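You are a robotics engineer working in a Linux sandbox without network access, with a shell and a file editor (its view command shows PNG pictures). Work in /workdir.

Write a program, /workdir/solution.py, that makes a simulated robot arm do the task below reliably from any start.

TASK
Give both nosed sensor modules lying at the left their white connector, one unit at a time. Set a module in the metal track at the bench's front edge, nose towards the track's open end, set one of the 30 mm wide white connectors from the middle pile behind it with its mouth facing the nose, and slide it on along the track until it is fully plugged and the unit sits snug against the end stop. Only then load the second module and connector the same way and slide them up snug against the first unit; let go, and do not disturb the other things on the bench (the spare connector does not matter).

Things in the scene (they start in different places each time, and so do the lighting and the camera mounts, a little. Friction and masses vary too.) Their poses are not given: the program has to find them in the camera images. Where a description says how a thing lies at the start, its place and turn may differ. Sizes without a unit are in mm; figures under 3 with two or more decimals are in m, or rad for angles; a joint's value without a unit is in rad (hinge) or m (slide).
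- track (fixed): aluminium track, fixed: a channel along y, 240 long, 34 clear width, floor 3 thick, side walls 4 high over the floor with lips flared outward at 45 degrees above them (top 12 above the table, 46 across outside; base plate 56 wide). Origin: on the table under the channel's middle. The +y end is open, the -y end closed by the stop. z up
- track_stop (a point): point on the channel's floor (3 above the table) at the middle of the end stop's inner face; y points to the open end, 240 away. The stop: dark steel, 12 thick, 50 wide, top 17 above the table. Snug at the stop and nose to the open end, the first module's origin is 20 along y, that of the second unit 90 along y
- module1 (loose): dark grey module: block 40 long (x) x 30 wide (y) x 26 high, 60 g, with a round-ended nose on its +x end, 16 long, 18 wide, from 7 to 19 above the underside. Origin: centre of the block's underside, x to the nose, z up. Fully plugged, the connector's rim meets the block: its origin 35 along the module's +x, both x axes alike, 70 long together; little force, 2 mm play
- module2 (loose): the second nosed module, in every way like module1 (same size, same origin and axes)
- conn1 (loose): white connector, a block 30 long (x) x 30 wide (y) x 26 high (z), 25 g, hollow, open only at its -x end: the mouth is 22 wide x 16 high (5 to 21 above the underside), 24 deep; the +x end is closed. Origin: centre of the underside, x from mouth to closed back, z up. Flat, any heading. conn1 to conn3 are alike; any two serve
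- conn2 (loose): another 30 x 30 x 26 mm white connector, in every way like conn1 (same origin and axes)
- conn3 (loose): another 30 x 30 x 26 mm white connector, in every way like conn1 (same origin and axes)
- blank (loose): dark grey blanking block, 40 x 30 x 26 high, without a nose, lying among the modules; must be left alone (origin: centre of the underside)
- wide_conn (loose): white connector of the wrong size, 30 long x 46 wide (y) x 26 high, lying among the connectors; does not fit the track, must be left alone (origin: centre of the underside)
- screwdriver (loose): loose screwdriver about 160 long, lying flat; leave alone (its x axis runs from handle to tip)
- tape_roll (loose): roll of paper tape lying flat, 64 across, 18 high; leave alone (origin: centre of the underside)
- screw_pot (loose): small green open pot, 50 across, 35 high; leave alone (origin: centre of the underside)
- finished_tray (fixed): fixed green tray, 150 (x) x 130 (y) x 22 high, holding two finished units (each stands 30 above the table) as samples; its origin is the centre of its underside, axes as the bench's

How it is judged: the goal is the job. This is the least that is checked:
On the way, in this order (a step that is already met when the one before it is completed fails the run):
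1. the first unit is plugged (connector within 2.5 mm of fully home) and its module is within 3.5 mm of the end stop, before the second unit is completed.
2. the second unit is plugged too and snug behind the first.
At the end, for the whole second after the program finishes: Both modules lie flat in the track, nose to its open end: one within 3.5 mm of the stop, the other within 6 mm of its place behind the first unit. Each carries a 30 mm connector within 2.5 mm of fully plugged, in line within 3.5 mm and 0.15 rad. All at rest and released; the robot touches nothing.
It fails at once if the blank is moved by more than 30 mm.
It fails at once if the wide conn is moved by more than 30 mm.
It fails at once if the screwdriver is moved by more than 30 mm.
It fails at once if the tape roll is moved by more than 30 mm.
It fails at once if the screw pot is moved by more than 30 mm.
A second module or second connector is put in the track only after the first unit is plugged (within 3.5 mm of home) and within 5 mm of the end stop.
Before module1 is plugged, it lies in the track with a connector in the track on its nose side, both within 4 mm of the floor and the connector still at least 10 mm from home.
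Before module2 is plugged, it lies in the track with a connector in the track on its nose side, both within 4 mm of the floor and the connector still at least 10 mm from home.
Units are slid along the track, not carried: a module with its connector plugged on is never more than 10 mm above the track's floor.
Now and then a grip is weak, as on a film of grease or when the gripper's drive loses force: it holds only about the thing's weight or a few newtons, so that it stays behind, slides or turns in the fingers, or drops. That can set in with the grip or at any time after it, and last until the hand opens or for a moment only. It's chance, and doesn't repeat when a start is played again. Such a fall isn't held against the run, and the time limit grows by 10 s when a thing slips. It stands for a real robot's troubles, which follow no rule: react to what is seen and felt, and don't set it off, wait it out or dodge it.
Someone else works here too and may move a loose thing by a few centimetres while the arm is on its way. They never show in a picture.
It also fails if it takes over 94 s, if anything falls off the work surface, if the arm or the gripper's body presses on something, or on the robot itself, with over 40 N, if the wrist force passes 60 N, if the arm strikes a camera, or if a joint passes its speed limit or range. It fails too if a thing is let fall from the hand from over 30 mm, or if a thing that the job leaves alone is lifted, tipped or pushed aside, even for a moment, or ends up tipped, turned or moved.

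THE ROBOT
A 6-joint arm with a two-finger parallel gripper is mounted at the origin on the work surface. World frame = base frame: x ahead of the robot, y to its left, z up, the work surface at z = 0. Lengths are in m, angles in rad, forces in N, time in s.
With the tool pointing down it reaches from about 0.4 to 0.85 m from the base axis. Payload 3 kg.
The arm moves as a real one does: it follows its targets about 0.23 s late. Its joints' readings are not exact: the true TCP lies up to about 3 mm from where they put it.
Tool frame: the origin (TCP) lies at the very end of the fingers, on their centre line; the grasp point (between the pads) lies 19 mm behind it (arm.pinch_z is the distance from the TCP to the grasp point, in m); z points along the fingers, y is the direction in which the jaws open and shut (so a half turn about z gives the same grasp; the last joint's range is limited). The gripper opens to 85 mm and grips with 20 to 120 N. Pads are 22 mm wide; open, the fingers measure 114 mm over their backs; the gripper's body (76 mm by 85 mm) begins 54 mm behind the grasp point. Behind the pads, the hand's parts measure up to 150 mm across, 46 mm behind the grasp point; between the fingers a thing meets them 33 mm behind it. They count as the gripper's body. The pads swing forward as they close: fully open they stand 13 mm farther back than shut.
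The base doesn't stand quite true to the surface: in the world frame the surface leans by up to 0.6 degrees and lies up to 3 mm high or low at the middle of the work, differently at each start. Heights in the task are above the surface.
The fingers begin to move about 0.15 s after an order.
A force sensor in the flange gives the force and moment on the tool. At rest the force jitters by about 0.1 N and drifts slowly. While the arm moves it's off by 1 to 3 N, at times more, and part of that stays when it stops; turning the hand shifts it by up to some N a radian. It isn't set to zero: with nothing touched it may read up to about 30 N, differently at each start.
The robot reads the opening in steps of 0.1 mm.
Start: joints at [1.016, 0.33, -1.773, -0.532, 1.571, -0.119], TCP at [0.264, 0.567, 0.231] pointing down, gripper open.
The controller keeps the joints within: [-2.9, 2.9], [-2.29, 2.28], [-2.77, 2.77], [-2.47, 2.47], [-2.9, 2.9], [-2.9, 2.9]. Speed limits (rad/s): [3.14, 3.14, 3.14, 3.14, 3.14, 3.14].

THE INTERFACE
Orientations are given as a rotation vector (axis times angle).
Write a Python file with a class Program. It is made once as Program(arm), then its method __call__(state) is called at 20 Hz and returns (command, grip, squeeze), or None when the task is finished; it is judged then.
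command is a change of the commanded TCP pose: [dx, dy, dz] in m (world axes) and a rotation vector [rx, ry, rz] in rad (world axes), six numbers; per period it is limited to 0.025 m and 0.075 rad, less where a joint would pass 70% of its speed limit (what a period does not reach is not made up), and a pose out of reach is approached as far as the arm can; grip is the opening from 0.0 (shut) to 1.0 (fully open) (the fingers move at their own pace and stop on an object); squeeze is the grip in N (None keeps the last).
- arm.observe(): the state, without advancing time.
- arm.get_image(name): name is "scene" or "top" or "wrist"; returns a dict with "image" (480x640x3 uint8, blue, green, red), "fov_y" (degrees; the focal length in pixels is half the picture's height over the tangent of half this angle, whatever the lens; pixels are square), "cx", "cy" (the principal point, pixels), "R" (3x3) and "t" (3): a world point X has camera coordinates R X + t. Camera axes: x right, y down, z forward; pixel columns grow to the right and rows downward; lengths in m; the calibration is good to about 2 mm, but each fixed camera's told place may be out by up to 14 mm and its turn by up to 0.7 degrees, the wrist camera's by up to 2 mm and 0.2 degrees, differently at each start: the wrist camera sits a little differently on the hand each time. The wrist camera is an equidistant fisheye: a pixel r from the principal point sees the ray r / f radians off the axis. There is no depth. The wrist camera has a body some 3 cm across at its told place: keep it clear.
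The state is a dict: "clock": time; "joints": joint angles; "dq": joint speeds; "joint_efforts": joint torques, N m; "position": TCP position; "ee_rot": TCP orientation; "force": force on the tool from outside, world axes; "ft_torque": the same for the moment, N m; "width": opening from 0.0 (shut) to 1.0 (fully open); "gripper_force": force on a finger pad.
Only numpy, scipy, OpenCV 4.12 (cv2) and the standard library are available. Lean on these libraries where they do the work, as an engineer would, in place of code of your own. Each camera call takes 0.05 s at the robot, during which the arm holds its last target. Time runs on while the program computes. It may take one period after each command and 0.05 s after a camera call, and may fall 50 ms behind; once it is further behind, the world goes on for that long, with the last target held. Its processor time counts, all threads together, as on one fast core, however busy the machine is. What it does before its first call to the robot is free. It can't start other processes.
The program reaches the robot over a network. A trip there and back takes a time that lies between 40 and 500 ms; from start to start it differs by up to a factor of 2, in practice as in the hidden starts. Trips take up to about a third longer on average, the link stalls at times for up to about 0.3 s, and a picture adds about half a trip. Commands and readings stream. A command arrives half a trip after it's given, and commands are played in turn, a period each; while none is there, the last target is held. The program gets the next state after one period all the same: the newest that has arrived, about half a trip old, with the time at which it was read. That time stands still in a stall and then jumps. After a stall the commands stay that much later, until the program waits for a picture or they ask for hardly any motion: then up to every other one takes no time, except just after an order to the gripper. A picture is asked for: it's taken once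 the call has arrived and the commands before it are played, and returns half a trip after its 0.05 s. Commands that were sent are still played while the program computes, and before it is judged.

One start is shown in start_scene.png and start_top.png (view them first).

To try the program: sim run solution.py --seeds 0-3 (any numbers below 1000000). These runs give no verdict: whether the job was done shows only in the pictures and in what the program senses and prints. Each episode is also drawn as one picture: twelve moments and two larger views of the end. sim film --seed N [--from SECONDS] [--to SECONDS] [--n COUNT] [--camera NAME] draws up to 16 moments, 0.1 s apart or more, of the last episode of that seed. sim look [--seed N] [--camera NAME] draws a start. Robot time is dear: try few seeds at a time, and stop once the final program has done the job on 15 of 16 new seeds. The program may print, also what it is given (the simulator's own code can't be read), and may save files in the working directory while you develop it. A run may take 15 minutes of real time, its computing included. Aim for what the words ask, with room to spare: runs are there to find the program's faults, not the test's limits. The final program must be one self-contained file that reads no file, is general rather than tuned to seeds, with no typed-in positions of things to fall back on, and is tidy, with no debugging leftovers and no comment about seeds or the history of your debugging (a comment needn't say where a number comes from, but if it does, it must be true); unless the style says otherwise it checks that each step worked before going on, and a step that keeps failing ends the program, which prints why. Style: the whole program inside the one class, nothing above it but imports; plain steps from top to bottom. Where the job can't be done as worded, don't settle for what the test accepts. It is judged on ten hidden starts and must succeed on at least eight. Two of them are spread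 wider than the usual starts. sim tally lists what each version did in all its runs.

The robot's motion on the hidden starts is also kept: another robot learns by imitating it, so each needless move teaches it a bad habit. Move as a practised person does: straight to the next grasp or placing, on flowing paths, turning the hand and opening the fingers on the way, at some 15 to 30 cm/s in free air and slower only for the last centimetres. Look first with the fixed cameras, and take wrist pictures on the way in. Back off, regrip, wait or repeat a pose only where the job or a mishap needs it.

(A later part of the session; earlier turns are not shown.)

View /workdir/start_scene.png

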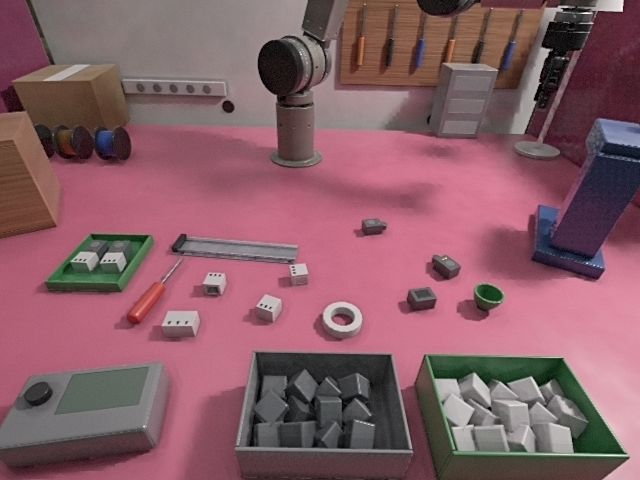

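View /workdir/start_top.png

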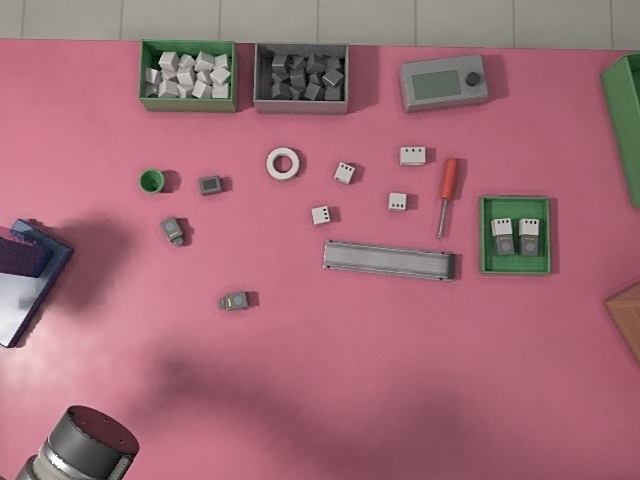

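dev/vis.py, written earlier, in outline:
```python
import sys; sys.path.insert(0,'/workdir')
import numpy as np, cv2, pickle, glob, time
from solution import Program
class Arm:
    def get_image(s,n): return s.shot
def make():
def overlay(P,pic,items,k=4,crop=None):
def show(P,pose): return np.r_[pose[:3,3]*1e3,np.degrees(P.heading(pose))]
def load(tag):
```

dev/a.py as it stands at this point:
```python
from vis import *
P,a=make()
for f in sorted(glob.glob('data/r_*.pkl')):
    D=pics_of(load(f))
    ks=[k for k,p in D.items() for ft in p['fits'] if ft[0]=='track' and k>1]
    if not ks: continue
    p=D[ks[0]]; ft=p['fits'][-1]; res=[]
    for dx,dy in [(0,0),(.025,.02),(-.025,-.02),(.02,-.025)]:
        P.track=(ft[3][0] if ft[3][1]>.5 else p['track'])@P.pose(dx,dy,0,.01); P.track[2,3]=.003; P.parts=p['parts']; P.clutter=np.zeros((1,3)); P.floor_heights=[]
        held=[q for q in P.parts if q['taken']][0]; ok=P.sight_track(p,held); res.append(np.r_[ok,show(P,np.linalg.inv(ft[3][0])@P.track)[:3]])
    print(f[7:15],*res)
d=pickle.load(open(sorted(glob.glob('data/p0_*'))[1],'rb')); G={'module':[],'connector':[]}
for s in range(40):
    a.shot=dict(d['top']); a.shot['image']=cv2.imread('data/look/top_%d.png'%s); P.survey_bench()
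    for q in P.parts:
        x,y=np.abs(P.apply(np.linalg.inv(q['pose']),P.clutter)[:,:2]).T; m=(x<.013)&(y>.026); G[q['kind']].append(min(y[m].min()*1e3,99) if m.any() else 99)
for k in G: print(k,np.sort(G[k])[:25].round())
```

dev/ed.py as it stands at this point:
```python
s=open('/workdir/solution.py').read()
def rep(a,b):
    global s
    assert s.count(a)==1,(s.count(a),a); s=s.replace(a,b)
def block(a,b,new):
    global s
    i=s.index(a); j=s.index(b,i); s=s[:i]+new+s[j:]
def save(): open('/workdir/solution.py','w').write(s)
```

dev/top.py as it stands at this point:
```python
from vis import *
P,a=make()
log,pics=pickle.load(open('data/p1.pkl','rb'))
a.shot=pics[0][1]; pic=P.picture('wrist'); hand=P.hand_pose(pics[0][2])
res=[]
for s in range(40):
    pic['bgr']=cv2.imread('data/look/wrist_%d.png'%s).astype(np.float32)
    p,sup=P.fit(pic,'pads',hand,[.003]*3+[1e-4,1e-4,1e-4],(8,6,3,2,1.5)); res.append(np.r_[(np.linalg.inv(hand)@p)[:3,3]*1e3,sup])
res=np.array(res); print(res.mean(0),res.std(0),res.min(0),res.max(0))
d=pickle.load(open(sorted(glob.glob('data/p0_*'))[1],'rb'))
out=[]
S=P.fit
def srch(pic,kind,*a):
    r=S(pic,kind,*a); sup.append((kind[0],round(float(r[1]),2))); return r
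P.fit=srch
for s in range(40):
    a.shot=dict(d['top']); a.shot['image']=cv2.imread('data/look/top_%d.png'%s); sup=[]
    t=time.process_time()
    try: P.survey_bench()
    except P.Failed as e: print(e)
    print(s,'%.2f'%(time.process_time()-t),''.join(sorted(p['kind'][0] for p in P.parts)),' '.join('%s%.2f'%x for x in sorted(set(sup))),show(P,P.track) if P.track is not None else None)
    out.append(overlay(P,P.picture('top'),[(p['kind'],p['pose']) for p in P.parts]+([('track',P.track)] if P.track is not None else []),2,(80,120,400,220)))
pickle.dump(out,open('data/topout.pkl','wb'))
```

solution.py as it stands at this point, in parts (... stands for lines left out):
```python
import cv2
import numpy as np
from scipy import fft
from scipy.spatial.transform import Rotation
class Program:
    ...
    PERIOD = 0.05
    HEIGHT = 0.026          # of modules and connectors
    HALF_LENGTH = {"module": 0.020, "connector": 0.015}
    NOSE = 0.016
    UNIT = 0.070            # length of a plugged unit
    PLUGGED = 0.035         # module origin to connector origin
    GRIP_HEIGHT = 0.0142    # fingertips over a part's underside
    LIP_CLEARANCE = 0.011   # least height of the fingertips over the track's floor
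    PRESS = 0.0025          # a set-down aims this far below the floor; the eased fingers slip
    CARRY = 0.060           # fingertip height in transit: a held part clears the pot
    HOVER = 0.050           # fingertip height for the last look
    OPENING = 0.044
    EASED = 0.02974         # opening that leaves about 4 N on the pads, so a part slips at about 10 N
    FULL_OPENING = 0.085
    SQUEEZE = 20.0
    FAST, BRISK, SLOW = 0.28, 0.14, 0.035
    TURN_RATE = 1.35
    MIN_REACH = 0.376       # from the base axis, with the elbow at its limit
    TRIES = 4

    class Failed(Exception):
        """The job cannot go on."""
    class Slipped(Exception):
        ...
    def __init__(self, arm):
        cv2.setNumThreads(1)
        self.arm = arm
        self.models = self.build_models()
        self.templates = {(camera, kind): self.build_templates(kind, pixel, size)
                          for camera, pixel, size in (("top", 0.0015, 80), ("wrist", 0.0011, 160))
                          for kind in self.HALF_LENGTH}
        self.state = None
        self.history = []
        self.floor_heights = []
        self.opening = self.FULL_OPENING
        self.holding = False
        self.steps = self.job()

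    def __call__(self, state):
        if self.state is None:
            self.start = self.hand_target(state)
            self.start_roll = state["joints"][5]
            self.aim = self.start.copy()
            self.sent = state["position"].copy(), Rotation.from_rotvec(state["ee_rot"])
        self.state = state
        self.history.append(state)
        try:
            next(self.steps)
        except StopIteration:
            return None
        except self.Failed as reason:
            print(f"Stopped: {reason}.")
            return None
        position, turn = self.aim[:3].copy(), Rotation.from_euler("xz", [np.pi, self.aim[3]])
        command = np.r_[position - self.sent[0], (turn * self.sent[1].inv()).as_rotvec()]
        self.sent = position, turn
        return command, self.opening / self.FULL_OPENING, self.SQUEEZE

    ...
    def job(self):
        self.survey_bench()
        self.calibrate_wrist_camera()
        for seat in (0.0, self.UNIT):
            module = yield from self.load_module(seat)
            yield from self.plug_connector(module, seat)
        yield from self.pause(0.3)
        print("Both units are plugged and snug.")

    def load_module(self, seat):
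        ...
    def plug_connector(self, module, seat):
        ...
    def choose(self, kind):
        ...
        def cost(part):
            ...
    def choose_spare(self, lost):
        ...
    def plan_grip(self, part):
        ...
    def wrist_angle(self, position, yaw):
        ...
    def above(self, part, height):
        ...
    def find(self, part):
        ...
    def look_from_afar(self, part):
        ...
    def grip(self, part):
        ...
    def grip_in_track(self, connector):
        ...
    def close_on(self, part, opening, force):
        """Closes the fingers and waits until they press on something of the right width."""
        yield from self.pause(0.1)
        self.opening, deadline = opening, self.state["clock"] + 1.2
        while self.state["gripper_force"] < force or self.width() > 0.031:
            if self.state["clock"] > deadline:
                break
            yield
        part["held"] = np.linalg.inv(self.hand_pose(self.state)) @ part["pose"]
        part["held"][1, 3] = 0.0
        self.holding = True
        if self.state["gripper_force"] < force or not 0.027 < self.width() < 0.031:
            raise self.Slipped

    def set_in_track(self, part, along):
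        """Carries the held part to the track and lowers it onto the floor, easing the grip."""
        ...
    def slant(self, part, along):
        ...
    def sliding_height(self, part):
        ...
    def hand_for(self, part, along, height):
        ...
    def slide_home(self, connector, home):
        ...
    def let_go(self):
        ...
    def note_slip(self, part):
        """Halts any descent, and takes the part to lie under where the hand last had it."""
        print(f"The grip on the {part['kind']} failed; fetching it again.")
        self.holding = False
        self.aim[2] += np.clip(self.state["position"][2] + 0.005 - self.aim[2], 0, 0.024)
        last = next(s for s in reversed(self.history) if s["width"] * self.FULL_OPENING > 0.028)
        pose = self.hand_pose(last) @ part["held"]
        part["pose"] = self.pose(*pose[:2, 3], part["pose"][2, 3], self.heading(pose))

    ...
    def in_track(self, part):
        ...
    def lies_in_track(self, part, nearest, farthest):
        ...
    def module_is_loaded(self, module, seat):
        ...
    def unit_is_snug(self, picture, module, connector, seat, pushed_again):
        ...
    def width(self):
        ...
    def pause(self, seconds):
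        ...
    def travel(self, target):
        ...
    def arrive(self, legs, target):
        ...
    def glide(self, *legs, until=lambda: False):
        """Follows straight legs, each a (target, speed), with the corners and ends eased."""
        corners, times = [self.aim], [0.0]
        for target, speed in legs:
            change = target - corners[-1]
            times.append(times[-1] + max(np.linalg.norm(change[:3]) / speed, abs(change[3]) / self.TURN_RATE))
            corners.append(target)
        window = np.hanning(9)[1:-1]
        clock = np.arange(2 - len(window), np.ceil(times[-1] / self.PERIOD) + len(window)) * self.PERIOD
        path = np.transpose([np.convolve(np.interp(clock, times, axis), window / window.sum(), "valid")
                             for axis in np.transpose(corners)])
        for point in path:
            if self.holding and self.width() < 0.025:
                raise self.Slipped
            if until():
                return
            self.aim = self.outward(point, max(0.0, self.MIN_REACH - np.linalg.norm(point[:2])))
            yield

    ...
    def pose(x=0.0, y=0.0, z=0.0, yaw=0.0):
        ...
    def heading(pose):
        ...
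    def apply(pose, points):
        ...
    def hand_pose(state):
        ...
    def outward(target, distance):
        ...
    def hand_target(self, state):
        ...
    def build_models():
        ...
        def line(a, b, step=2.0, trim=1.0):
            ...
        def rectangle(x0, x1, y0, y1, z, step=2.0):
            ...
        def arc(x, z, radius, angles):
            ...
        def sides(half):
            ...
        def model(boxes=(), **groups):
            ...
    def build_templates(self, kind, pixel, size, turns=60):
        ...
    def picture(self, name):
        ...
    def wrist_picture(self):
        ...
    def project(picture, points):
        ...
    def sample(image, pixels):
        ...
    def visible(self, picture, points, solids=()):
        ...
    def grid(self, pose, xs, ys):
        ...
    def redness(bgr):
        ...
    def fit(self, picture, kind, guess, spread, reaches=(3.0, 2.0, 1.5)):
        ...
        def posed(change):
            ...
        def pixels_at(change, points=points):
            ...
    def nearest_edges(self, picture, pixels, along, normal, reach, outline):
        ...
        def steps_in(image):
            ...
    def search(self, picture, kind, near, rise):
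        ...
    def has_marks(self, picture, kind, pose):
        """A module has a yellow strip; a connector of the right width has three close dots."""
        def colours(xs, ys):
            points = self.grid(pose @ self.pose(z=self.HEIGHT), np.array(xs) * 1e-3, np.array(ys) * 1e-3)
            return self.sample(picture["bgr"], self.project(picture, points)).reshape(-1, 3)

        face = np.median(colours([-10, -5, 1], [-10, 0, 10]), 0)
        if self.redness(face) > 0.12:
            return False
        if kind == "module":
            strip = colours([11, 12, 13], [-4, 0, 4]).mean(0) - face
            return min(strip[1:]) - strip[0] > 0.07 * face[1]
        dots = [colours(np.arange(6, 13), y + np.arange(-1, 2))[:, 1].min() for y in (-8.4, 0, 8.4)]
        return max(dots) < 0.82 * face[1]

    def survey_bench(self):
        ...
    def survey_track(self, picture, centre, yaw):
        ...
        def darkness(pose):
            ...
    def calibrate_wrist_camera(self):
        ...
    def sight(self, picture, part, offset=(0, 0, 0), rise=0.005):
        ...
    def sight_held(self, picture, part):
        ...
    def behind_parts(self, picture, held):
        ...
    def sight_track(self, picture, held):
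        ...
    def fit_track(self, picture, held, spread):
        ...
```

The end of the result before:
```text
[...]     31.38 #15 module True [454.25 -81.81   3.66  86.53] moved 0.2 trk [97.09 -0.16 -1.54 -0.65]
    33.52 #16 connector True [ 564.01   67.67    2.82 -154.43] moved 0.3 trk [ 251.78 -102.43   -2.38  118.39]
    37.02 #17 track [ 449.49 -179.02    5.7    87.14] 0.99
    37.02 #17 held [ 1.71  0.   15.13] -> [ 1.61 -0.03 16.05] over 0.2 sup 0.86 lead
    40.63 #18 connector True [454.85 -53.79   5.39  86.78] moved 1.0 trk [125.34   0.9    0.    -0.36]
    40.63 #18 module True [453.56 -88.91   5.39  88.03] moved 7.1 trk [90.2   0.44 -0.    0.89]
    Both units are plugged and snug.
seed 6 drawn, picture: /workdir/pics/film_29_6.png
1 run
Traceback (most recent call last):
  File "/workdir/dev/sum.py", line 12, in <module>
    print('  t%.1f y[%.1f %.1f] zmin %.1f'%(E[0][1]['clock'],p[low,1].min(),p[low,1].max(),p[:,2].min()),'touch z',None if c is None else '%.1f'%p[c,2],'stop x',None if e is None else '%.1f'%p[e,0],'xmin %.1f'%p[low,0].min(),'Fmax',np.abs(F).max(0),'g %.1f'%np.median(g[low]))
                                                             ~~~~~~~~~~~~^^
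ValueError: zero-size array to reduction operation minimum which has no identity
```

```bash
cd /workdir; cat > dev/a.py <<'E'
from vis import *
D=pics_of(load('38241161')); out=[cv2.resize(D[k]['bgr'].astype(np.uint8)[150:370,230:450],None,fx=2.7,fy=2.7,interpolation=cv2.INTER_CUBIC) for k in (22,23,24,25,26,27)]
for k in range(23,29): print(k,[(f[0][0],round(float(f[3][1]),2)) for f in D[k]['fits']])
cv2.imwrite('pics/a.png',np.vstack([np.hstack(out[:3]),np.hstack(out[3:])]))
E
python3 dev/a.py; cp data/r_38241161.pkl data/tilt1.pkl
```

View /workdir/pics/a.png

```text
23 []
24 [('c', 0.58), ('c', 0.46), ('c', 0.68)]
25 []
26 [('c', 0.55), ('c', 0.47), ('c', 0.48), ('c', 0.65)]
27 [('c', 0.57)]
28 [('c', 0.6), ('c', 0.78), ('c', 0.0), ('c', 0.0), ('c', 0.79)]
```

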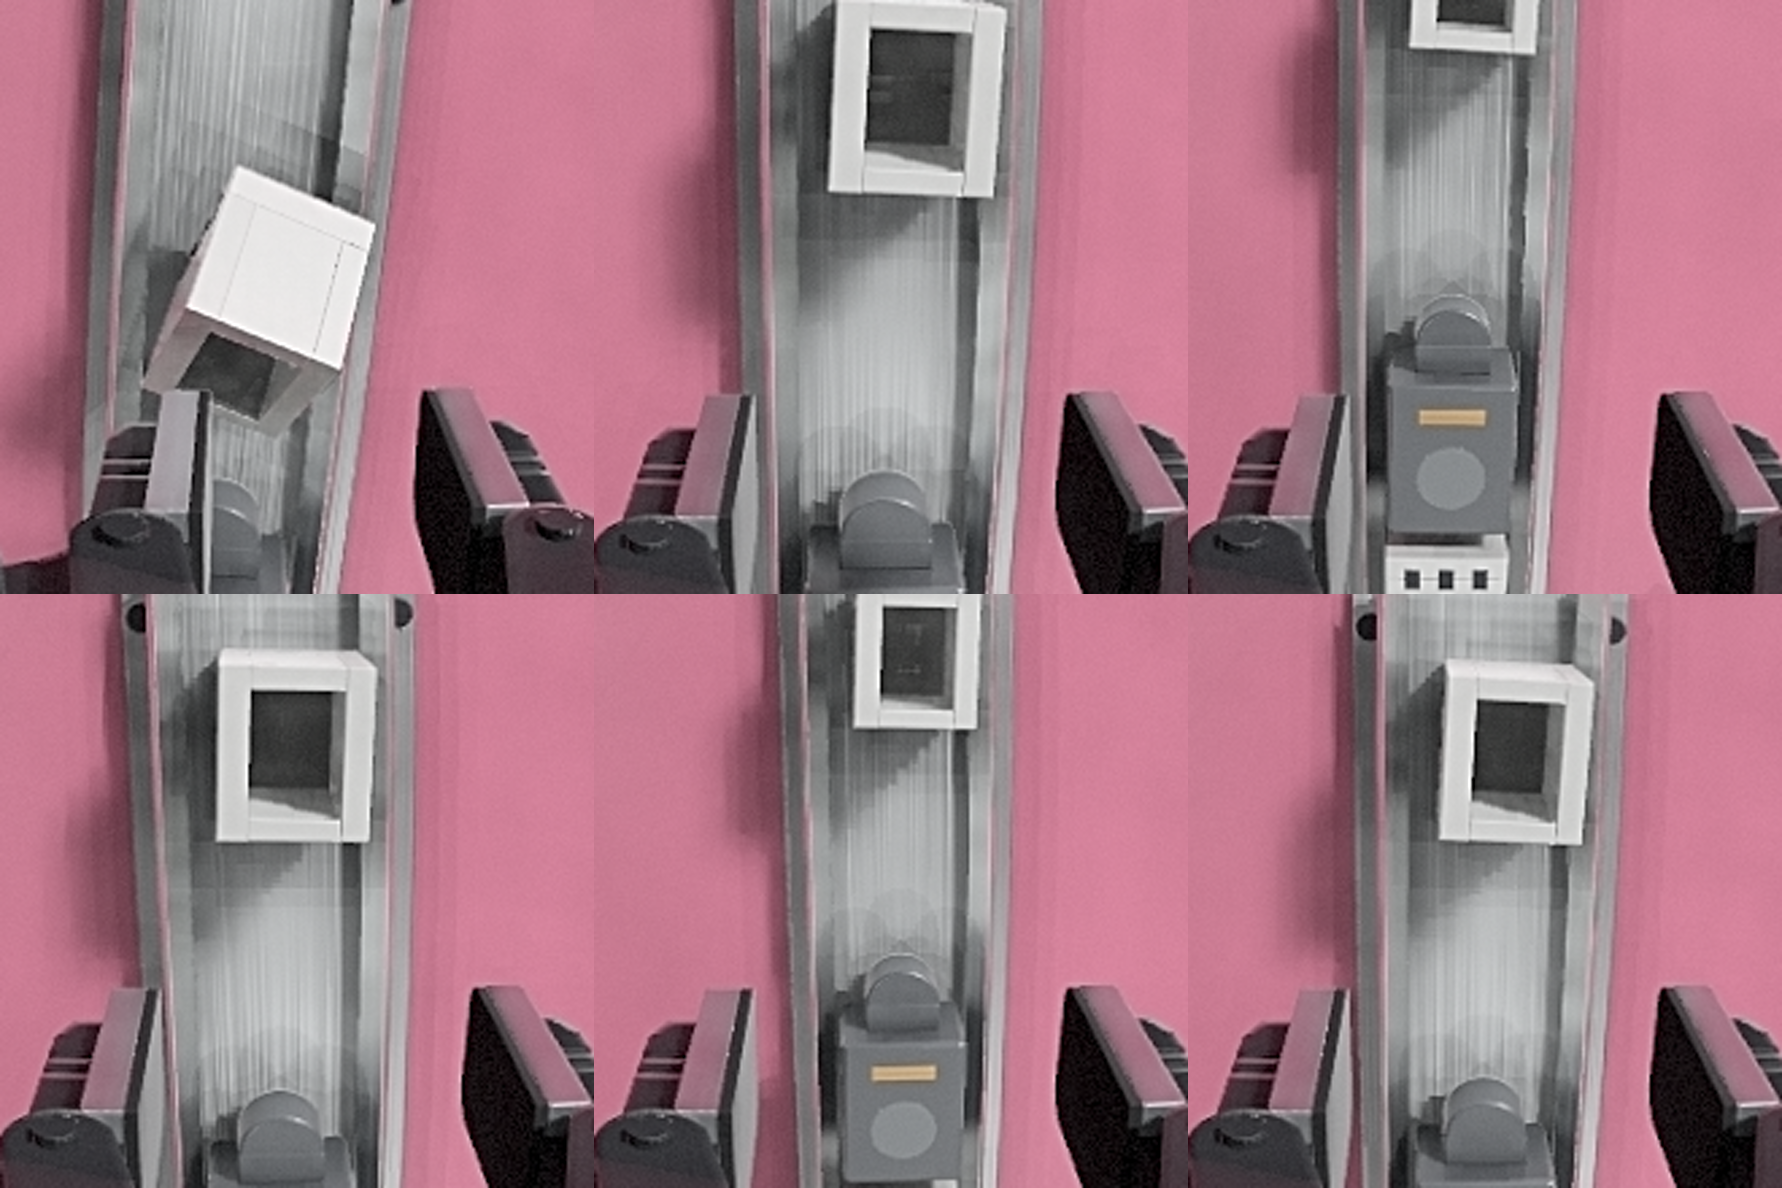

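```bash
cd /workdir/dev; python3 - <<'E'
from ed import *
rep("        return max(dots) < 0.82 * face[1]\n",'''        gaps = [colours([7, 11], [y])[:, 1].mean() for y in (-4.2, 4.2)]
        return max(dots) < min(0.82 * face[1], 0.9 * min(gaps))
''')
rep("        self.history = []\n",""); rep("        self.history.append(state)\n","")
rep("        yield from self.pause(0.3)\n        print(\"Both","        print(\"Both")
rep('''        last = next(s for s in reversed(self.history) if s["width"] * self.FULL_OPENING > 0.028)
        pose = self.hand_pose(last) @ part["held"]''','''        pose = self.hand_pose(self.last_felt) @ part["held"]''')
rep("        self.holding = True\n","        self.holding, self.last_felt = True, self.state\n")
rep('''                raise self.Slipped
            if until():''','''                raise self.Slipped
            if self.holding and self.state["gripper_force"] > 0.05:
                self.last_felt = self.state
            if until():''')
rep("    SQUEEZE = 20.0\n","    SQUEEZE = 20.0\n")
save()
E
cd ..; python3 dev/top.py | awk '{print $3}' | sort | uniq -c; cat solution.py; awk 'length>118' solution.py
```

```bash
cd /workdir; for s in $(seq 40 89); do f=$(sim look --seed $s --camera top | awk '{print $2}'); mv $f data/look/top_$s.png; done; sed 's/^for s in range(40):\n    a.shot//' dev/top.py | python3 -c "
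import sys; s=sys.stdin.read(); i=s.rindex('range(40)'); open('dev/top2.py','w').write(s[:i]+'range(40,90)'+s[i+9:])"; python3 dev/top2.py | cut -c1-140
```

```text
      1 -0.08
     40 cccmm
import cv2
import numpy as np
from scipy import fft
from scipy.spatial.transform import Rotation


class Program:
    """Sets two modules in the track and slides a connector onto each.

    Lengths are in m. A pose is a 4x4 matrix; a hand target is (x, y, z, yaw), fingers down.
    The track's frame lies on the channel floor at the end stop, x towards the open end, so a
    part lying properly in the track has the track's axes.
    The steps are generators: each `yield` is one control period.
    """

    PERIOD = 0.05
    HEIGHT = 0.026          # of modules and connectors
    HALF_LENGTH = {"module": 0.020, "connector": 0.015}
    NOSE = 0.016
    UNIT = 0.070            # length of a plugged unit
    PLUGGED = 0.035         # module origin to connector origin
    GRIP_HEIGHT = 0.0142    # fingertips over a part's underside
    LIP_CLEARANCE = 0.011   # least height of the fingertips over the track's floor
    PRESS = 0.0025          # a set-down aims this far below the floor; the eased fingers slip
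    CARRY = 0.060           # fingertip height in transit: a held part clears the pot
    HOVER = 0.050           # fingertip height for the last look
    OPENING = 0.044
    EASED = 0.02974         # opening that leaves about 4 N on the pads, so a part slips at about 10 N
    FULL_OPENING = 0.085
    SQUEEZE = 20.0
    FAST, BRISK, SLOW = 0.28, 0.14, 0.035
    TURN_RATE = 1.35
    MIN_REACH = 0.376       # from the base axis, with the elbow at its limit
    TRIES = 4

    class Failed(Exception):
        """The job cannot go on."""

    class Slipped(Exception):
        """The part has left the fingers."""

    def __init__(self, arm):
        cv2.setNumThreads(1)
        self.arm = arm
        self.models = self.build_models()
        self.templates = {(camera, kind): self.build_templates(kind, pixel, size)
                          for camera, pixel, size in (("top", 0.0015, 80), ("wrist", 0.0011, 160))
                          for kind in self.HALF_LENGTH}
        self.state = None
        self.floor_heights = []
        self.opening = self.FULL_OPENING
        self.holding = False
        self.steps = self.job()

    def __call__(self, state):
        if self.state is None:
            self.start = self.hand_target(state)
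            self.start_roll = state["joints"][5]
            self.aim = self.start.copy()
            self.sent = state["position"].copy(), Rotation.from_rotvec(state["ee_rot"])
        self.state = state
        try:
            next(self.steps)
        except StopIteration:
            return None
        except self.Failed as reason:
            print(f"Stopped: {reason}.")
            return None
        position, turn = self.aim[:3].copy(), Rotation.from_euler("xz", [np.pi, self.aim[3]])
        command = np.r_[position - self.sent[0], (turn * self.sent[1].inv()).as_rotvec()]
        self.sent = position, turn
        return command, self.opening / self.FULL_OPENING, self.SQUEEZE

    # ------------------------------------------------------------------ the job

    def job(self):
        self.survey_bench()
        self.calibrate_wrist_camera()
        for seat in (0.0, self.UNIT):
            module = yield from self.load_module(seat)
            yield from self.plug_connector(module, seat)
        print("Both units are plugged and snug.")

    def load_module(self, seat):
        """Sets a module in the track, a little short of its seat."""
        module = self.choose("module")
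        for _ in range(self.TRIES):
            if not (yield from self.find(module)):
                raise self.Failed("the module is not to be seen lying upright")
            if self.module_is_loaded(module, seat):
                return module
            try:
                yield from self.grip(module)
                yield from self.set_in_track(module, seat + self.HALF_LENGTH["module"] + 0.007)
            except self.Slipped:
                self.note_slip(module)
                continue
            picture = yield from self.let_go()
            if self.sight(picture, module) and self.module_is_loaded(module, seat):
                return module
            print("The module does not lie properly in the track; taking it again.")
        raise self.Failed("a module could not be set in the track")

    def plug_connector(self, module, seat):
        """Sets a connector behind the module and slides it on until the unit is snug."""
        connector = self.choose("connector")
        home = seat + self.HALF_LENGTH["module"] + self.PLUGGED
        for attempt in range(self.TRIES):
            if not (yield from self.find(connector)):
                connector = self.choose_spare(connector)
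                continue
            plugged_at = self.in_track(module)[0, 3] + self.PLUGGED
            try:
                if self.lies_in_track(connector, plugged_at - 0.004, 0.225):
                    yield from self.grip_in_track(connector)
                else:
                    yield from self.grip(connector)
                    yield from self.set_in_track(connector, plugged_at + self.NOSE + 0.010)
                yield from self.slide_home(connector, home)
            except self.Slipped:
                self.note_slip(connector)
                continue
            picture = yield from self.let_go()
            if self.unit_is_snug(picture, module, connector, seat, pushed_again=attempt > 0):
                return
            print("The unit is not plugged and snug yet; taking the connector again.")
        raise self.Failed("a connector could not be plugged")

    # ------------------------------------------------------------------ steps

    def choose(self, kind):
        """The loose part that is quickest to fetch, among those with room for the fingers."""
        def cost(part):
            x, y = np.abs(self.apply(np.linalg.inv(part["pose"]), self.clutter)[:, :2]).T
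            crowded = np.any((x < 0.016) & (y > 0.028) & (y < 0.044))
            return self.plan_grip(part)[1] + 10 * crowded

        part = min((p for p in self.parts if p["kind"] == kind and not p["taken"]), key=cost)
        part["taken"] = True
        return part

    def choose_spare(self, lost):
        """Another connector in place of one that is not to be seen upright, unless that may block the track."""
        x, y = self.in_track(lost)[:2, 3]
        if (-0.03 < x < 0.27 and abs(y) < 0.04) or all(p["taken"] for p in self.parts if p["kind"] == "connector"):
            raise self.Failed("the connector is not to be seen lying upright")
        print("The connector is not to be seen lying upright; taking another.")
        return self.choose("connector")

    def plan_grip(self, part):
        """The hand's yaw for a part, so that fetching and setting it down take the least time."""
        at, there = part["pose"][:3, 3], self.apply(self.track, np.array([0.07, 0, 0]))
        turn = (self.heading(self.track) - self.heading(part["pose"]) + np.pi) % (2 * np.pi) - np.pi
        plans = []
        for yaw in self.heading(part["pose"]) + np.pi * np.arange(-2, 3):
            for end in yaw + turn + 2 * np.pi * np.arange(-1, 2):
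                if max(abs(self.wrist_angle(at, yaw)), abs(self.wrist_angle(there, end))) < 2.7:
                    turns = np.abs([yaw - self.aim[3], end - yaw]) / self.TURN_RATE
                    moves = np.linalg.norm([at - self.aim[:3], there - at], axis=1) / self.FAST
                    plans.append((yaw, np.maximum(turns, moves).sum() + 0.5 * turns.sum()))
        return min(plans, key=lambda plan: plan[1])

    def wrist_angle(self, position, yaw):
        """Roughly the last joint's angle with the hand at this position and yaw."""
        swing = np.arctan2(position[1], position[0]) - np.arctan2(self.start[1], self.start[0])
        return self.start_roll + swing - (yaw - self.start[3])

    def above(self, part, height):
        """The hand target over a part's centre of mass."""
        return np.r_[self.apply(part["pose"], np.array([0.002, 0, height])), self.plan_grip(part)[0]]

    def find(self, part):
        """Brings the open hand over a part, ending on a fresh look at it. Says whether it was found."""
        self.opening = self.OPENING
        in_doubt = not self.track_seen and not part["seen"]
        for _ in range(self.TRIES):
            if in_doubt and not (yield from self.look_from_afar(part)):
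                return False
            yield from self.travel(self.above(part, self.HOVER))
            in_doubt = not self.sight(self.wrist_picture(), part)
            shift = self.above(part, self.HOVER) - self.aim
            if not in_doubt and np.linalg.norm(shift[:2]) < 0.010 and abs(shift[3]) < 0.2:
                return True
        return False

    def look_from_afar(self, part):
        """Looks for a part whose place is only roughly known; it may also lie on top of something."""
        target = self.above(part, 0.120)
        target[:2] -= 0.025 * np.array([np.cos(target[3]), np.sin(target[3])])
        yield from self.travel(target)
        picture = self.wrist_picture()
        around = [(x, y, 0) for x in (0, -0.11, 0.11) for y in (0, -0.11, 0.11)] + [(0, 0, 0.012), (0, 0, 0.024)]
        return any(self.sight(picture, part, offset) for offset in sorted(around, key=np.linalg.norm))

    def grip(self, part):
        """Comes down around the part and closes firmly on its 30 mm width."""
        target = self.above(part, self.GRIP_HEIGHT)
        x, y = self.in_track(part)[:2, 3]
        if -0.04 < x < 0.27 and abs(y) < 0.05:
            target[2] = max(target[2], self.track[2, 3] + (self.GRIP_HEIGHT if x < 0.02 else self.LIP_CLEARANCE))
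        top = np.r_[target[:2], part["pose"][2, 3] + self.HEIGHT + 0.008, target[3]]
        yield from self.glide((top, self.BRISK), (target, 0.07))
        yield from self.close_on(part, 0.0, 10.0)

    def grip_in_track(self, connector):
        """Takes a connector that already lies in the track, lightly and on the centre line."""
        along = self.in_track(connector)[0, 3]
        connector["pose"] = self.track @ self.pose(along)
        target = self.above(connector, self.GRIP_HEIGHT)
        top = self.outward(target + [0, 0, 0.020, 0], self.slant(connector, along) * 0.7)
        yield from self.glide((top, self.BRISK), (target, 0.05))
        yield from self.close_on(connector, self.EASED, 1.0)

    def close_on(self, part, opening, force):
        """Closes the fingers and waits until they press on something of the right width."""
        yield from self.pause(0.1)
        self.opening, deadline = opening, self.state["clock"] + 1.2
        while self.state["gripper_force"] < force or self.width() > 0.031:
            if self.state["clock"] > deadline:
                break
            yield
        part["held"] = np.linalg.inv(self.hand_pose(self.state)) @ part["pose"]
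        part["held"][1, 3] = 0.0
        self.holding, self.last_felt = True, self.state
        if self.state["gripper_force"] < force or not 0.027 < self.width() < 0.031:
            raise self.Slipped

    def set_in_track(self, part, along):
        """Carries the held part to the track and lowers it onto the floor, easing the grip."""
        lift = np.r_[self.aim[:2], max(part["pose"][2, 3], self.track[2, 3]) + self.CARRY, self.aim[3]]
        legs = [(lift, self.BRISK)]
        if not self.track_seen:
            camera_leads = part["held"][0, 0] < 0
            end_in_view = self.hand_for(part, 0.090 if camera_leads else 0.150, self.CARRY)
            yield from self.glide(*legs, (end_in_view, self.FAST))
            if not any(self.sight_track(self.wrist_picture(), part) for _ in range(self.TRIES)):
                raise self.Failed("the track is not where the top camera saw it")
            legs = []
        slant = self.slant(part, along)
        yield from self.arrive(legs, self.outward(self.hand_for(part, along, self.CARRY - 0.006), slant))

        picture = self.wrist_picture()
        self.fit_track(picture, part, [0.001, 0.001, 0.002, 1e-5, 1e-5, 0.005])
        overhang = self.sight_held(picture, part)
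        down = self.hand_for(part, along, self.sliding_height(part))
        low = self.outward(down + [0, 0, 0.014 + min(overhang, 0.010), 0], max(0.4 * slant, 0))
        for _ in self.glide((low, 0.09), (down, self.SLOW)):
            if self.aim[2] < down[2] + 0.014 + overhang:
                self.opening = self.EASED
            yield
        part["pose"] = self.track @ self.pose(along)

    def slant(self, part, along):
        """How far outward of its place a part starts its descent.

        The elbow sticks when it reverses, which throws the hand sideways by 2 mm. Starting inward makes
        it reverse high up; before a slide that leads inward, starting outward keeps it from reversing.
        """
        place = self.apply(self.track, np.array([along, 0, 0]))
        slides_inward = part["kind"] == "connector" and place[:2] @ self.track[:2, 0] > -0.04
        return 0.003 if slides_inward else -0.003

    def sliding_height(self, part):
        return max(part["held"][2, 3] - self.PRESS, self.LIP_CLEARANCE)

    def hand_for(self, part, along, height):
        """The hand target that holds the part in line with the track, fingertips this far over its floor."""
        place = self.apply(self.track, np.array([along, 0, height]))
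        yaw = self.heading(self.track) + np.pi * (part["held"][0, 0] < 0)
        yaw = min(yaw + 2 * np.pi * np.arange(-2, 2), key=lambda y: abs(self.wrist_angle(place, y)))
        offset = Rotation.from_euler("xz", [np.pi, yaw]).apply(part["held"][:3, 3] * [1, 1, 0])
        return np.r_[place - offset, yaw]

    def slide_home(self, connector, home):
        """Slides the connector along the track in eased fingers, which slip once all is snug."""
        free = self.state["force"]
        # On an outward slide the wrist reverses and sticks, and the hand strays outward.
        stray = 0.0007 if self.slant(connector, self.in_track(connector)[0, 3]) < 0 else 0.0
        near, past = (self.outward(self.hand_for(connector, home + extra, self.sliding_height(connector)), -stray)
                      for extra in (0.003, -0.003))
        yield from self.glide((near, 0.045), (past, 0.014),
                              until=lambda: np.linalg.norm(self.state["force"] - free) > 30)
        yield from self.pause(0.1)
        connector["pose"] = self.track @ self.pose(home)

    def let_go(self):
        """Opens the fingers, rises clear and returns a picture of the result."""
        self.holding, self.opening = False, self.OPENING
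        yield from self.pause(0.2)
        yield from self.glide((np.r_[self.aim[:2], self.track[2, 3] + self.HOVER, self.aim[3]], self.BRISK))
        return self.wrist_picture()

    def note_slip(self, part):
        """Halts any descent, and takes the part to lie under where the hand last had it."""
        print(f"The grip on the {part['kind']} failed; fetching it again.")
< truncated lines 298-489 >
...   def project(picture, points):
        camera = picture["camera"]
        q = (points - camera[:3, 3]) @ camera[:3, :3]
        if picture["name"] == "wrist":
            radius = np.hypot(q[..., 0], q[..., 1]) + 1e-9
            scale = np.arctan2(radius, q[..., 2]) / radius
        else:
            scale = 1 / q[..., 2]
        return picture["centre"] + picture["focal"] * scale[..., None] * q[..., :2]

    @staticmethod
    def sample(image, pixels):
        return cv2.remap(image, pixels.astype(np.float32), None, cv2.INTER_LINEAR,
                         borderMode=cv2.BORDER_REPLICATE)

    def visible(self, picture, points, solids=()):
        """Which points lie in the picture with no solid box between them and the camera."""
        pixels = self.project(picture, points)
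        seen = np.all((pixels > 4) & (pixels < np.array(picture["bgr"].shape[1::-1]) - 5), axis=-1)
        for pose, boxes in [*picture["solids"], *solids]:
            inverse = np.linalg.inv(pose)
            eye = self.apply(inverse, picture["camera"][:3, 3])
            rays = (self.apply(inverse, points) - eye + 1e-12).T
            for low, high in boxes:
                a = ((low + 5e-4 - eye) / rays.T).T
                b = ((high - 5e-4 - eye) / rays.T).T
                enter, leave = np.minimum(a, b).max(0), np.maximum(a, b).min(0)
                seen &= ~((enter < leave) & (enter < 1)).T
        return seen

    def grid(self, pose, xs, ys):
        x, y = np.meshgrid(xs, ys)
        return self.apply(pose, np.dstack([x, y, np.zeros_like(x)]))

    @staticmethod
    def redness(bgr):
        """High on the pink bench, lit or in shadow; near zero on grey and white things."""
        return (bgr[..., 2] - bgr[..., 1]) / (bgr[..., 2] + bgr[..., 1] + 10)

    def fit(self, picture, kind, guess, spread, reaches=(3.0, 2.0, 1.5)):
        """Fits a model's edges to the picture's, looking a shrinking number of pixels around.

        `spread` is how far the pose may be from the guess: along, then about, its own axes.
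        Returns the pose and the weighted share of the visible edges that the picture confirms.
        """
        model = self.models[kind]
        seen = self.visible(picture, self.apply(guess, model["points"]), [(guess, model["boxes"])])
        points, tangents, group, weights = (model[key][seen] for key in ("points", "tangents", "group", "weights"))
        if np.sum(group != "side") < 30:
            return guess, 0.0
        spread, change = np.array(spread), np.zeros(6)

        def posed(change):
            step = np.eye(4)
            step[:3, :3], step[:3, 3] = cv2.Rodrigues(change[3:])[0], change[:3]
            return guess @ step

        def pixels_at(change, points=points):
            return self.project(picture, self.apply(posed(change), points))

        for reach in reaches:
            pixels = pixels_at(change)
            along = pixels_at(change, points + 1e-4 * tangents) - pixels
            along /= np.linalg.norm(along, axis=1, keepdims=True)
            normal = along[:, ::-1] * [1, -1]
            offset, strength = self.nearest_edges(picture, pixels, along, normal, reach, group == "outline")
            slopes = np.array([((pixels_at(change + 1e-5 * e) - pixels) * normal).sum(1) / 1e-5
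                               for e in np.eye(6)]).T
            trust = np.clip(strength / 12, 0, 1) ** 2 * weights
            miss = offset
            for scale in np.geomspace(reach, max(0.5, reach / 4), 5):
                weighted = slopes.T * trust / (1 + (miss / scale) ** 2) ** 2
                step = np.linalg.solve(weighted @ slopes + np.diag(spread ** -2.0),
                                       weighted @ offset - change / spread ** 2)
                miss = offset - slopes @ step
            change += step
        return posed(change), np.average((np.abs(miss) < 0.8) & (strength > 4), weights=weights)

    def nearest_edges(self, picture, pixels, along, normal, reach, outline):
        """Distance along each normal to the clearest edge within reach, and its strength.

        An outline (counter-clockwise) is sought where the bench's colour ends, so shadows don't count.
        """
        offsets = np.arange(-reach - 1, reach + 1.01, 0.5)
        across = pixels[:, None] + offsets[:, None] * normal[:, None]

        def steps_in(image):
            profile = sum(self.sample(image, across + s * along[:, None]) for s in (-1, 0, 1)) / 3
            return profile[:, 2:] - profile[:, :-2]

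        step = steps_in(picture["bgr"])
        grey = step @ np.array([0.114, 0.587, 0.299], np.float32)
        size = np.sqrt(grey ** 2 + 2 * ((step - grey[..., None]) ** 2).sum(-1))
        if outline.any() and picture["name"] == "wrist":
            green, red = picture["bgr"][..., 1], picture["bgr"][..., 2]
            bench_ratio = np.median(green[::8, ::8] / (red[::8, ::8] + 1))
            not_bench = cv2.GaussianBlur(green - bench_ratio * red, (0, 0), 1.0)
            size[outline] = 2 * np.maximum(steps_in(not_bench), 0)[outline]
        before, here, after = size[:, :-2], size[:, 1:-1], size[:, 2:]
        offsets = offsets[2:-2]
        merit = (here >= np.maximum(before, after)) * here * np.exp(-(offsets / reach) ** 2)
        best = np.arange(len(pixels)), merit.argmax(1)
        bend = np.minimum(before[best] - 2 * here[best] + after[best], -1e-6)
        fine = np.clip(0.25 * (before[best] - after[best]) / bend, -0.25, 0.25)
        return offsets[best[1]] + fine, here[best] * (merit[best] > 0)

    def search(self, picture, kind, near, rise):
        """The poses of the upright parts of this kind around a point, nearest first."""
        pixel, templates = self.templates[picture["name"], kind]
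        turns, size = templates.shape[:2]
        steps = (np.arange(size) - size // 2) * pixel
        plane = self.grid(self.pose(near[0], near[1], near[2] + self.HEIGHT), steps, steps)
        view = self.sample(picture["bgr"], self.project(picture, plane))
        slope = (cv2.Sobel(view, cv2.CV_32F, 1, 0) + 1j * cv2.Sobel(view, cv2.CV_32F, 0, 1)) / 8
        edges = (slope ** 2).mean(-1) / ((np.abs(slope) ** 2).mean(-1) + 4.0 ** 2)
        match = fft.ifft2(templates * fft.fft2(edges.astype(np.complex64))).real
        inside = np.abs(steps) < steps[-1] - 0.02
        best = match.max(0) * np.outer(inside, inside)
        found = []
        for _ in range(6):
            row, column = np.unravel_index(best.argmax(), best.shape)
            if best[row, column] < 0.2:
                break
            cv2.circle(best, (int(column), int(row)), round(0.008 / pixel), 0, -1)
            yaw = match[:, row, column].argmax() * 2 * np.pi / turns
            pose = self.pose(*plane[row, column, :2], near[2], yaw)
            if self.has_marks(picture, kind, pose):
                pose, support = self.fit(picture, kind, pose, [0.005, 0.005, rise, 0.003, 0.003, 0.1])
                if support > (0.62 if picture["name"] == "wrist" else 0.76):
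                    found.append(pose)
                    cv2.circle(best, (int(column), int(row)), round(0.028 / pixel), 0, -1)
        return sorted(found, key=lambda pose: np.linalg.norm(pose[:2, 3] - near[:2]))

    def has_marks(self, picture, kind, pose):
        """A module has a yellow strip; a connector of the right width has three close dots."""
        def colours(xs, ys):
            points = self.grid(pose @ self.pose(z=self.HEIGHT), np.array(xs) * 1e-3, np.array(ys) * 1e-3)
            return self.sample(picture["bgr"], self.project(picture, points)).reshape(-1, 3)

        face = np.median(colours([-10, -5, 1], [-10, 0, 10]), 0)
        if self.redness(face) > 0.12:
            return False
        if kind == "module":
            strip = colours([11, 12, 13], [-4, 0, 4]).mean(0) - face
            return min(strip[1:]) - strip[0] > 0.07 * face[1]
        dots = [colours(np.arange(6, 13), y + np.arange(-1, 2))[:, 1].min() for y in (-8.4, 0, 8.4)]
        gaps = [colours([7, 11], [y])[:, 1].mean() for y in (-4.2, 4.2)]
        return max(dots) < min(0.82 * face[1], 0.9 * min(gaps))

    def survey_bench(self):
        """Finds the track and the loose parts, roughly, with the top camera."""
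        picture = self.picture("top")
        step = 0.002
        plane = self.grid(self.pose(z=0.015), np.arange(0.25, 0.85, step), np.arange(-0.55, 0.55, step))
        red = self.redness(self.sample(picture["bgr"], self.project(picture, plane)))
        bench = cv2.medianBlur(np.clip(red * 500, 0, 255).astype(np.uint8), 61) / 500
        things = cv2.morphologyEx((red < 0.45 * bench).astype(np.uint8), cv2.MORPH_OPEN, np.ones((5, 5)))
        self.clutter = plane[things > 0]
        self.track, self.track_seen = None, False
        self.parts = []
        for outline in cv2.findContours(things, cv2.RETR_EXTERNAL, cv2.CHAIN_APPROX_SIMPLE)[0]:
            (column, row), sides, angle = cv2.minAreaRect(outline)
            centre = plane[0, 0] + np.array([column, row, 0]) * step
            width, length = np.sort(sides) * step
            if 0.23 < length < 0.30 and 0.04 < width < 0.10:
                self.survey_track(picture, centre, np.radians(angle + 90 * (sides[1] > sides[0])))
            elif width > 0.02 and length < 0.14:
                for kind in self.HALF_LENGTH:
                    for pose in self.search(picture, kind, np.r_[centre[:2], 0.0], 1e-5):
                        if all(np.linalg.norm(pose[:2, 3] - p["pose"][:2, 3]) > 0.028 for p in self.parts):
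                            self.parts.append({"kind": kind, "pose": pose, "seen": False, "taken": False})
        if self.track is None:
            raise self.Failed("the track is not to be seen")
        for kind in self.HALF_LENGTH:
            if sum(part["kind"] == kind for part in self.parts) < 2:
                raise self.Failed(f"fewer than two {kind}s are to be seen")

    def survey_track(self, picture, centre, yaw):
        """Takes a long blob for the track, with the end stop at its darker end."""
        def darkness(pose):
            stop = self.grid(pose @ self.pose(z=0.014), [-0.008, -0.005], [-0.01, 0.0, 0.01])
            return -self.sample(picture["bgr"], self.project(picture, stop)).mean()

        ends = [self.pose(*centre[:2], 0.003, yaw + turn) @ self.pose(-0.113) for turn in (0, np.pi)]
        pose, support = self.fit(picture, "track", max(ends, key=darkness),
                                 [0.005, 0.005, 1e-4, 1e-4, 1e-4, 0.03])
        if support > 0.4:
            self.track = pose

    def calibrate_wrist_camera(self):
        """Finds how the camera really sits on the hand from where it sees the open pads."""
        picture = self.picture("wrist")
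        hand = self.hand_pose(self.state)
        pads, support = self.fit(picture, "pads", hand, [0.003] * 3 + [1e-4] * 3, (8, 6, 3, 2, 1.5))
        self.told_mount = np.linalg.inv(hand) @ picture["camera"]
        self.mount = np.linalg.inv(pads if support > 0.6 else hand) @ picture["camera"]

    def sight(self, picture, part, offset=(0, 0, 0), rise=0.005):
        """Updates a part's pose from a wrist picture. Says whether the part was there."""
        others = [p["pose"][:2, 3] for p in self.parts if p is not part and p["kind"] == part["kind"]]
        for pose in self.search(picture, part["kind"], part["pose"][:3, 3] + offset, rise):
            if all(np.linalg.norm(pose[:2, 3] - other) > 0.025 for other in others):
                part["pose"], part["seen"] = pose, True
                return True
        return False

    def sight_held(self, picture, part):
        """Measures how the part sits in the fingers, as it may have slid or turned.

        The floor will turn it level again, so its level pose is kept. Returns how much lower it hangs
        than that, or a safe guess if it cannot be made out.
        """
        pivot = np.array([0, 0, -0.005])
        spread = [0.003, 0.0005, 0.003, 0.003, 0.05, 0.005]
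        best, best_support = None, 0.6
        for pitch, drop in [(p, d) for p in (0, -0.15, 0.15, -0.3, 0.3) for d in (0, 0.003, 0.006)]:
            slip = np.eye(4)
            slip[:3, :3] = Rotation.from_euler("y", pitch).as_matrix()
            slip[:3, 3] = pivot - slip[:3, :3] @ pivot + [0, 0, drop]
            pose, support = self.fit(picture, part["kind"], picture["hand"] @ slip @ part["held"], spread)
            if support > best_support:
                best, best_support = np.linalg.inv(picture["hand"]) @ pose, support
            if support > 0.8:
                break
        if best is None:
            return 0.020
        part["held"][:3, 3] = pivot - part["held"][:3, :3] @ self.apply(np.linalg.inv(best), pivot)
        return abs(best[2, 0]) * self.HALF_LENGTH[part["kind"]]

    def behind_parts(self, picture, held):
        """The picture with the held part and the parts already set down marked as solids."""
        solids = [(picture["hand"] @ part["held"] if part is held else part["pose"],
                   self.models[part["kind"]]["boxes"] + [[-0.002], [0.002]])
                  for part in self.parts if part["taken"]]
        return {**picture, "solids": picture["solids"] + solids}

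    def sight_track(self, picture, held):
        """Finds the track from the wrist, and corrects the top camera's view of the bench by it."""
        step, reach = 0.0015, 26
        xs, ys = np.arange(-0.053, 0.280, step), np.arange(-0.0675, 0.068, step)
        plane = self.grid(self.track, xs, ys)
        seen = self.visible(self.behind_parts(picture, held), plane.reshape(-1, 3)).reshape(plane.shape[:2])
        red = self.redness(self.sample(picture["bgr"], self.project(picture, plane)))
        # Bare bench counts heavily against a place, so that things next to the track do not draw it off.
        metal = np.interp(red / np.percentile(red[seen], 75), [0.4, 0.8], [1, -4]) * seen
        plate = np.ones((len(ys) - 2 * reach, len(xs) - 2 * reach), np.float32)
        match = cv2.matchTemplate(metal.astype(np.float32), plate, cv2.TM_CCORR)
        rough, shift = self.track, (np.array(cv2.minMaxLoc(match)[3]) - reach) * step
        self.track = rough @ self.pose(*shift)
        self.track_seen = self.fit_track(picture, held, [0.004, 0.004, 0.004, 1e-5, 1e-5, 0.02])
        if not self.track_seen:
            self.track = rough
            return False
        correction = self.track @ np.linalg.inv(rough)
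        self.clutter = self.apply(correction, self.clutter)
        for part in self.parts:
            if not part["seen"]:
                part["pose"] = correction @ part["pose"]
        return True

    def fit_track(self, picture, held, spread):
        pose, support = self.fit(self.behind_parts(picture, held), "track", self.track, spread, (4, 2.5, 1.5))
        if support > 0.5:
            self.floor_heights.append(pose[2, 3])
            self.track = self.pose(*pose[:2, 3], np.mean(self.floor_heights[-3:]), self.heading(pose))
        return support > 0.5
```

```text
[-0.02 -0.22 -0.08  0.96] [0.88 0.76 0.82 0.04] [-1.41 -1.93 -1.53  0.89] [1.86 1.16 1.92 1.  ]
40 0.25 cccmm c0.91 c0.94 c1.00 m0.91 m0.97 t0.92 [ 460.51 -131.87    3.     79.83]
41 0.31 cccmm c0.94 c0.99 c1.00 m0.95 m0.98 t0.96 [ 511.   -188.79    3.     96.71]
42 0.22 cccmm c0.91 c0.93 c0.99 m0.94 m0.99 t0.81 [ 438.36 -196.47    3.     92.24]
43 0.22 cccmm c0.91 c0.96 c0.97 m0.96 m0.97 t0.92 [ 431.05 -230.11    3.     96.28]
44 0.23 cccmm c0.91 c0.93 c0.94 m0.53 m0.96 t0.90 [ 489.3  -117.8     3.    101.73]
45 0.26 cccmm c0.95 c0.98 m0.51 m0.55 m0.95 m0.97 t0.94 [ 511.71 -106.14    3.     96.44]
46 0.21 cccmm c0.91 c0.97 c1.00 m0.95 m0.98 t0.85 [ 446.17 -300.69    3.     92.76]
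47 0.23 cccmm c0.97 c0.99 m0.94 m0.97 t0.92 [ 452.39 -238.56    3.     81.58]
48 0.24 cccmm c0.92 c0.99 c1.00 m0.95 t0.92 [469.14 -96.54   3.    92.06]
49 0.24 cccmm c0.96 c1.00 m0.92 t0.94 [ 485.79 -205.72    3.     93.22]
50 0.21 cccmm c0.53 c0.88 c0.97 c0.98 m0.95 m0.96 t0.90 [462.03 -60.95   3.   100.18]
51 0.22 cccmm c0.92 c0.93 c0.94 m0.96 m0.97 t0.81 [419.94 -61.24   3.    82.1 ]
52 0.21 cccmm c0.91 c0.94 c0.98 m0.96 m0.97 t0.93 [430.2  -76.94   3.    78.5 ]
53 0.21 cccmm c0.92 c0.93 c0.97 m0.95 m0.98 t0.88 [ 480.65 -212.4     3.    100.56]
54 0.22 cccmm c0.93 c0.94 c0.98 m0.96 m0.98 t0.83 [ 474.4  -198.34    3.     91.55]
55 0.27 cccmm c0.87 c0.97 c0.98 m0.52 m0.93 m0.96 t0.76 [ 444.87 -166.32    3.     82.43]
56 0.24 cccmm c0.92 c0.96 c0.97 m0.93 m0.98 t0.79 [ 455.82 -157.05    3.     96.02]
57 0.24 cccmm c0.89 c0.95 c0.97 m0.51 m0.91 m0.94 t0.86 [ 470.04 -197.87    3.     86.19]
58 0.28 cccmm c0.92 c0.95 c0.98 m0.50 m0.94 m0.96 t0.85 [ 388.42 -228.12    3.     81.56]
59 0.21 cccmm c0.90 c0.96 c0.97 m0.94 m0.98 t0.91 [ 441.18 -117.29    3.     85.59]
60 0.21 cccmm c0.97 c0.98 m0.95 m0.96 t0.58 [ 477.31 -209.85    3.     99.33]
61 0.23 cccmm c0.92 c0.93 c0.97 m0.52 m0.93 m0.97 t0.94 [ 453.4  -157.28    3.     93.79]
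62 0.21 cccmm c0.89 c0.94 c0.99 m0.53 m0.94 m0.96 t0.90 [480.48 -82.35   3.    85.07]
63 0.20 cccmm c0.93 c0.97 c1.00 m0.95 t0.95 [ 448.55 -119.74    3.     90.18]
64 0.22 cccmm c0.97 c1.00 m0.38 m0.41 m0.97 m0.99 t0.79 [ 449.68 -137.51    3.     86.66]
65 0.23 cccmm c0.93 c0.96 c1.00 m0.42 m0.53 m0.93 t0.87 [ 451.74 -130.71    3.     81.72]
66 0.21 cccmm c0.91 c0.92 c0.96 m0.96 m0.97 t0.91 [ 456.12 -187.      3.     91.93]
67 0.20 cccmm c0.91 c0.98 m0.95 m0.98 t0.86 [ 414.99 -121.29    3.     84.1 ]
68 0.25 cccmm c0.95 c1.00 m0.92 m0.97 t0.95 [ 448.18 -111.73    3.     93.89]
69 0.22 cccmm c0.94 c0.97 c1.00 m0.38 m0.83 m0.90 t0.83 [ 455.52 -107.81    3.     94.12]
70 0.23 cccmm c0.93 c0.97 m0.95 m0.98 t0.89 [ 489.49 -187.9     3.     99.51]
71 0.20 cccmm c0.98 c0.99 m0.97 t0.90 [ 426.06 -269.33    3.     92.6 ]
72 0.25 cccmm c0.93 c0.94 c0.99 m0.93 m0.97 t0.83 [ 434.63 -233.51    3.     79.2 ]
73 0.21 cccmm c0.96 c0.99 c1.00 m0.93 m0.95 t0.80 [ 481.25 -122.09    3.     99.86]
74 0.30 cccmm c0.96 c1.00 m0.55 m0.95 m0.97 t0.83 [ 427.64 -166.94    3.     92.7 ]
75 0.23 cccmm c0.99 c1.00 m0.90 m0.96 t0.64 [ 448.14 -199.34    3.     94.49]
76 0.19 cccmm c0.93 c0.95 c0.97 m0.97 t0.95 [ 476.96 -153.91    3.     94.2 ]
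77 0.20 cccmm c0.93 c0.99 c1.00 m0.95 m0.97 t0.78 [ 478.5  -136.67    3.     84.26]
78 0.21 cccmm c0.94 c0.95 c0.97 m0.95 m0.97 t0.70 [571.03 -73.79   3.    97.15]
79 0.20 cccmm c0.99 c1.00 m0.92 m0.98 t0.89 [ 392.29 -216.62    3.     77.67]
80 0.18 cccmm c0.92 c0.93 c0.95 m0.94 m0.97 t0.70 [ 455.55 -244.22    3.     90.33]
81 0.21 cccmm c0.93 c0.95 c0.98 m0.56 m0.96 t0.83 [ 455.43 -146.92    3.     93.14]
82 0.20 cccmm c0.92 c0.93 c0.97 m0.41 m0.91 m0.95 t0.79 [ 472.35 -143.69    3.     98.69]
83 0.20 cccmm c0.99 c1.00 m0.92 m0.99 t0.93 [ 492.71 -172.37    3.     97.84]
84 0.20 cccmm c0.92 c0.97 c0.99 m0.54 m0.98 m0.99 t0.72 [513.04 -99.33   3.    97.36]
85 0.23 cccmm c0.94 c0.95 c0.98 m0.96 m0.97 t0.72 [ 426.7  -178.57    3.     89.54]
86 0.23 cccmm c0.94 c0.97 c0.98 m0.96 m0.98 t0.93 [ 426.51 -191.56    3.     86.51]
87 0.21 cccmm c0.96 c0.97 c1.00 m0.96 m0.98 t0.95 [ 447.08 -103.07    3.     88.96]
88 0.20 cccmm c0.95 c0.96 c1.00 m0.93 m0.97 t0.93 [ 526.29 -207.94    3.     93.35]
89 0.24 cccmm c0.92 c1.00 m0.43 m0.95 m0.99 t0.85 [ 525.94 -130.9     3.     76.98]
```

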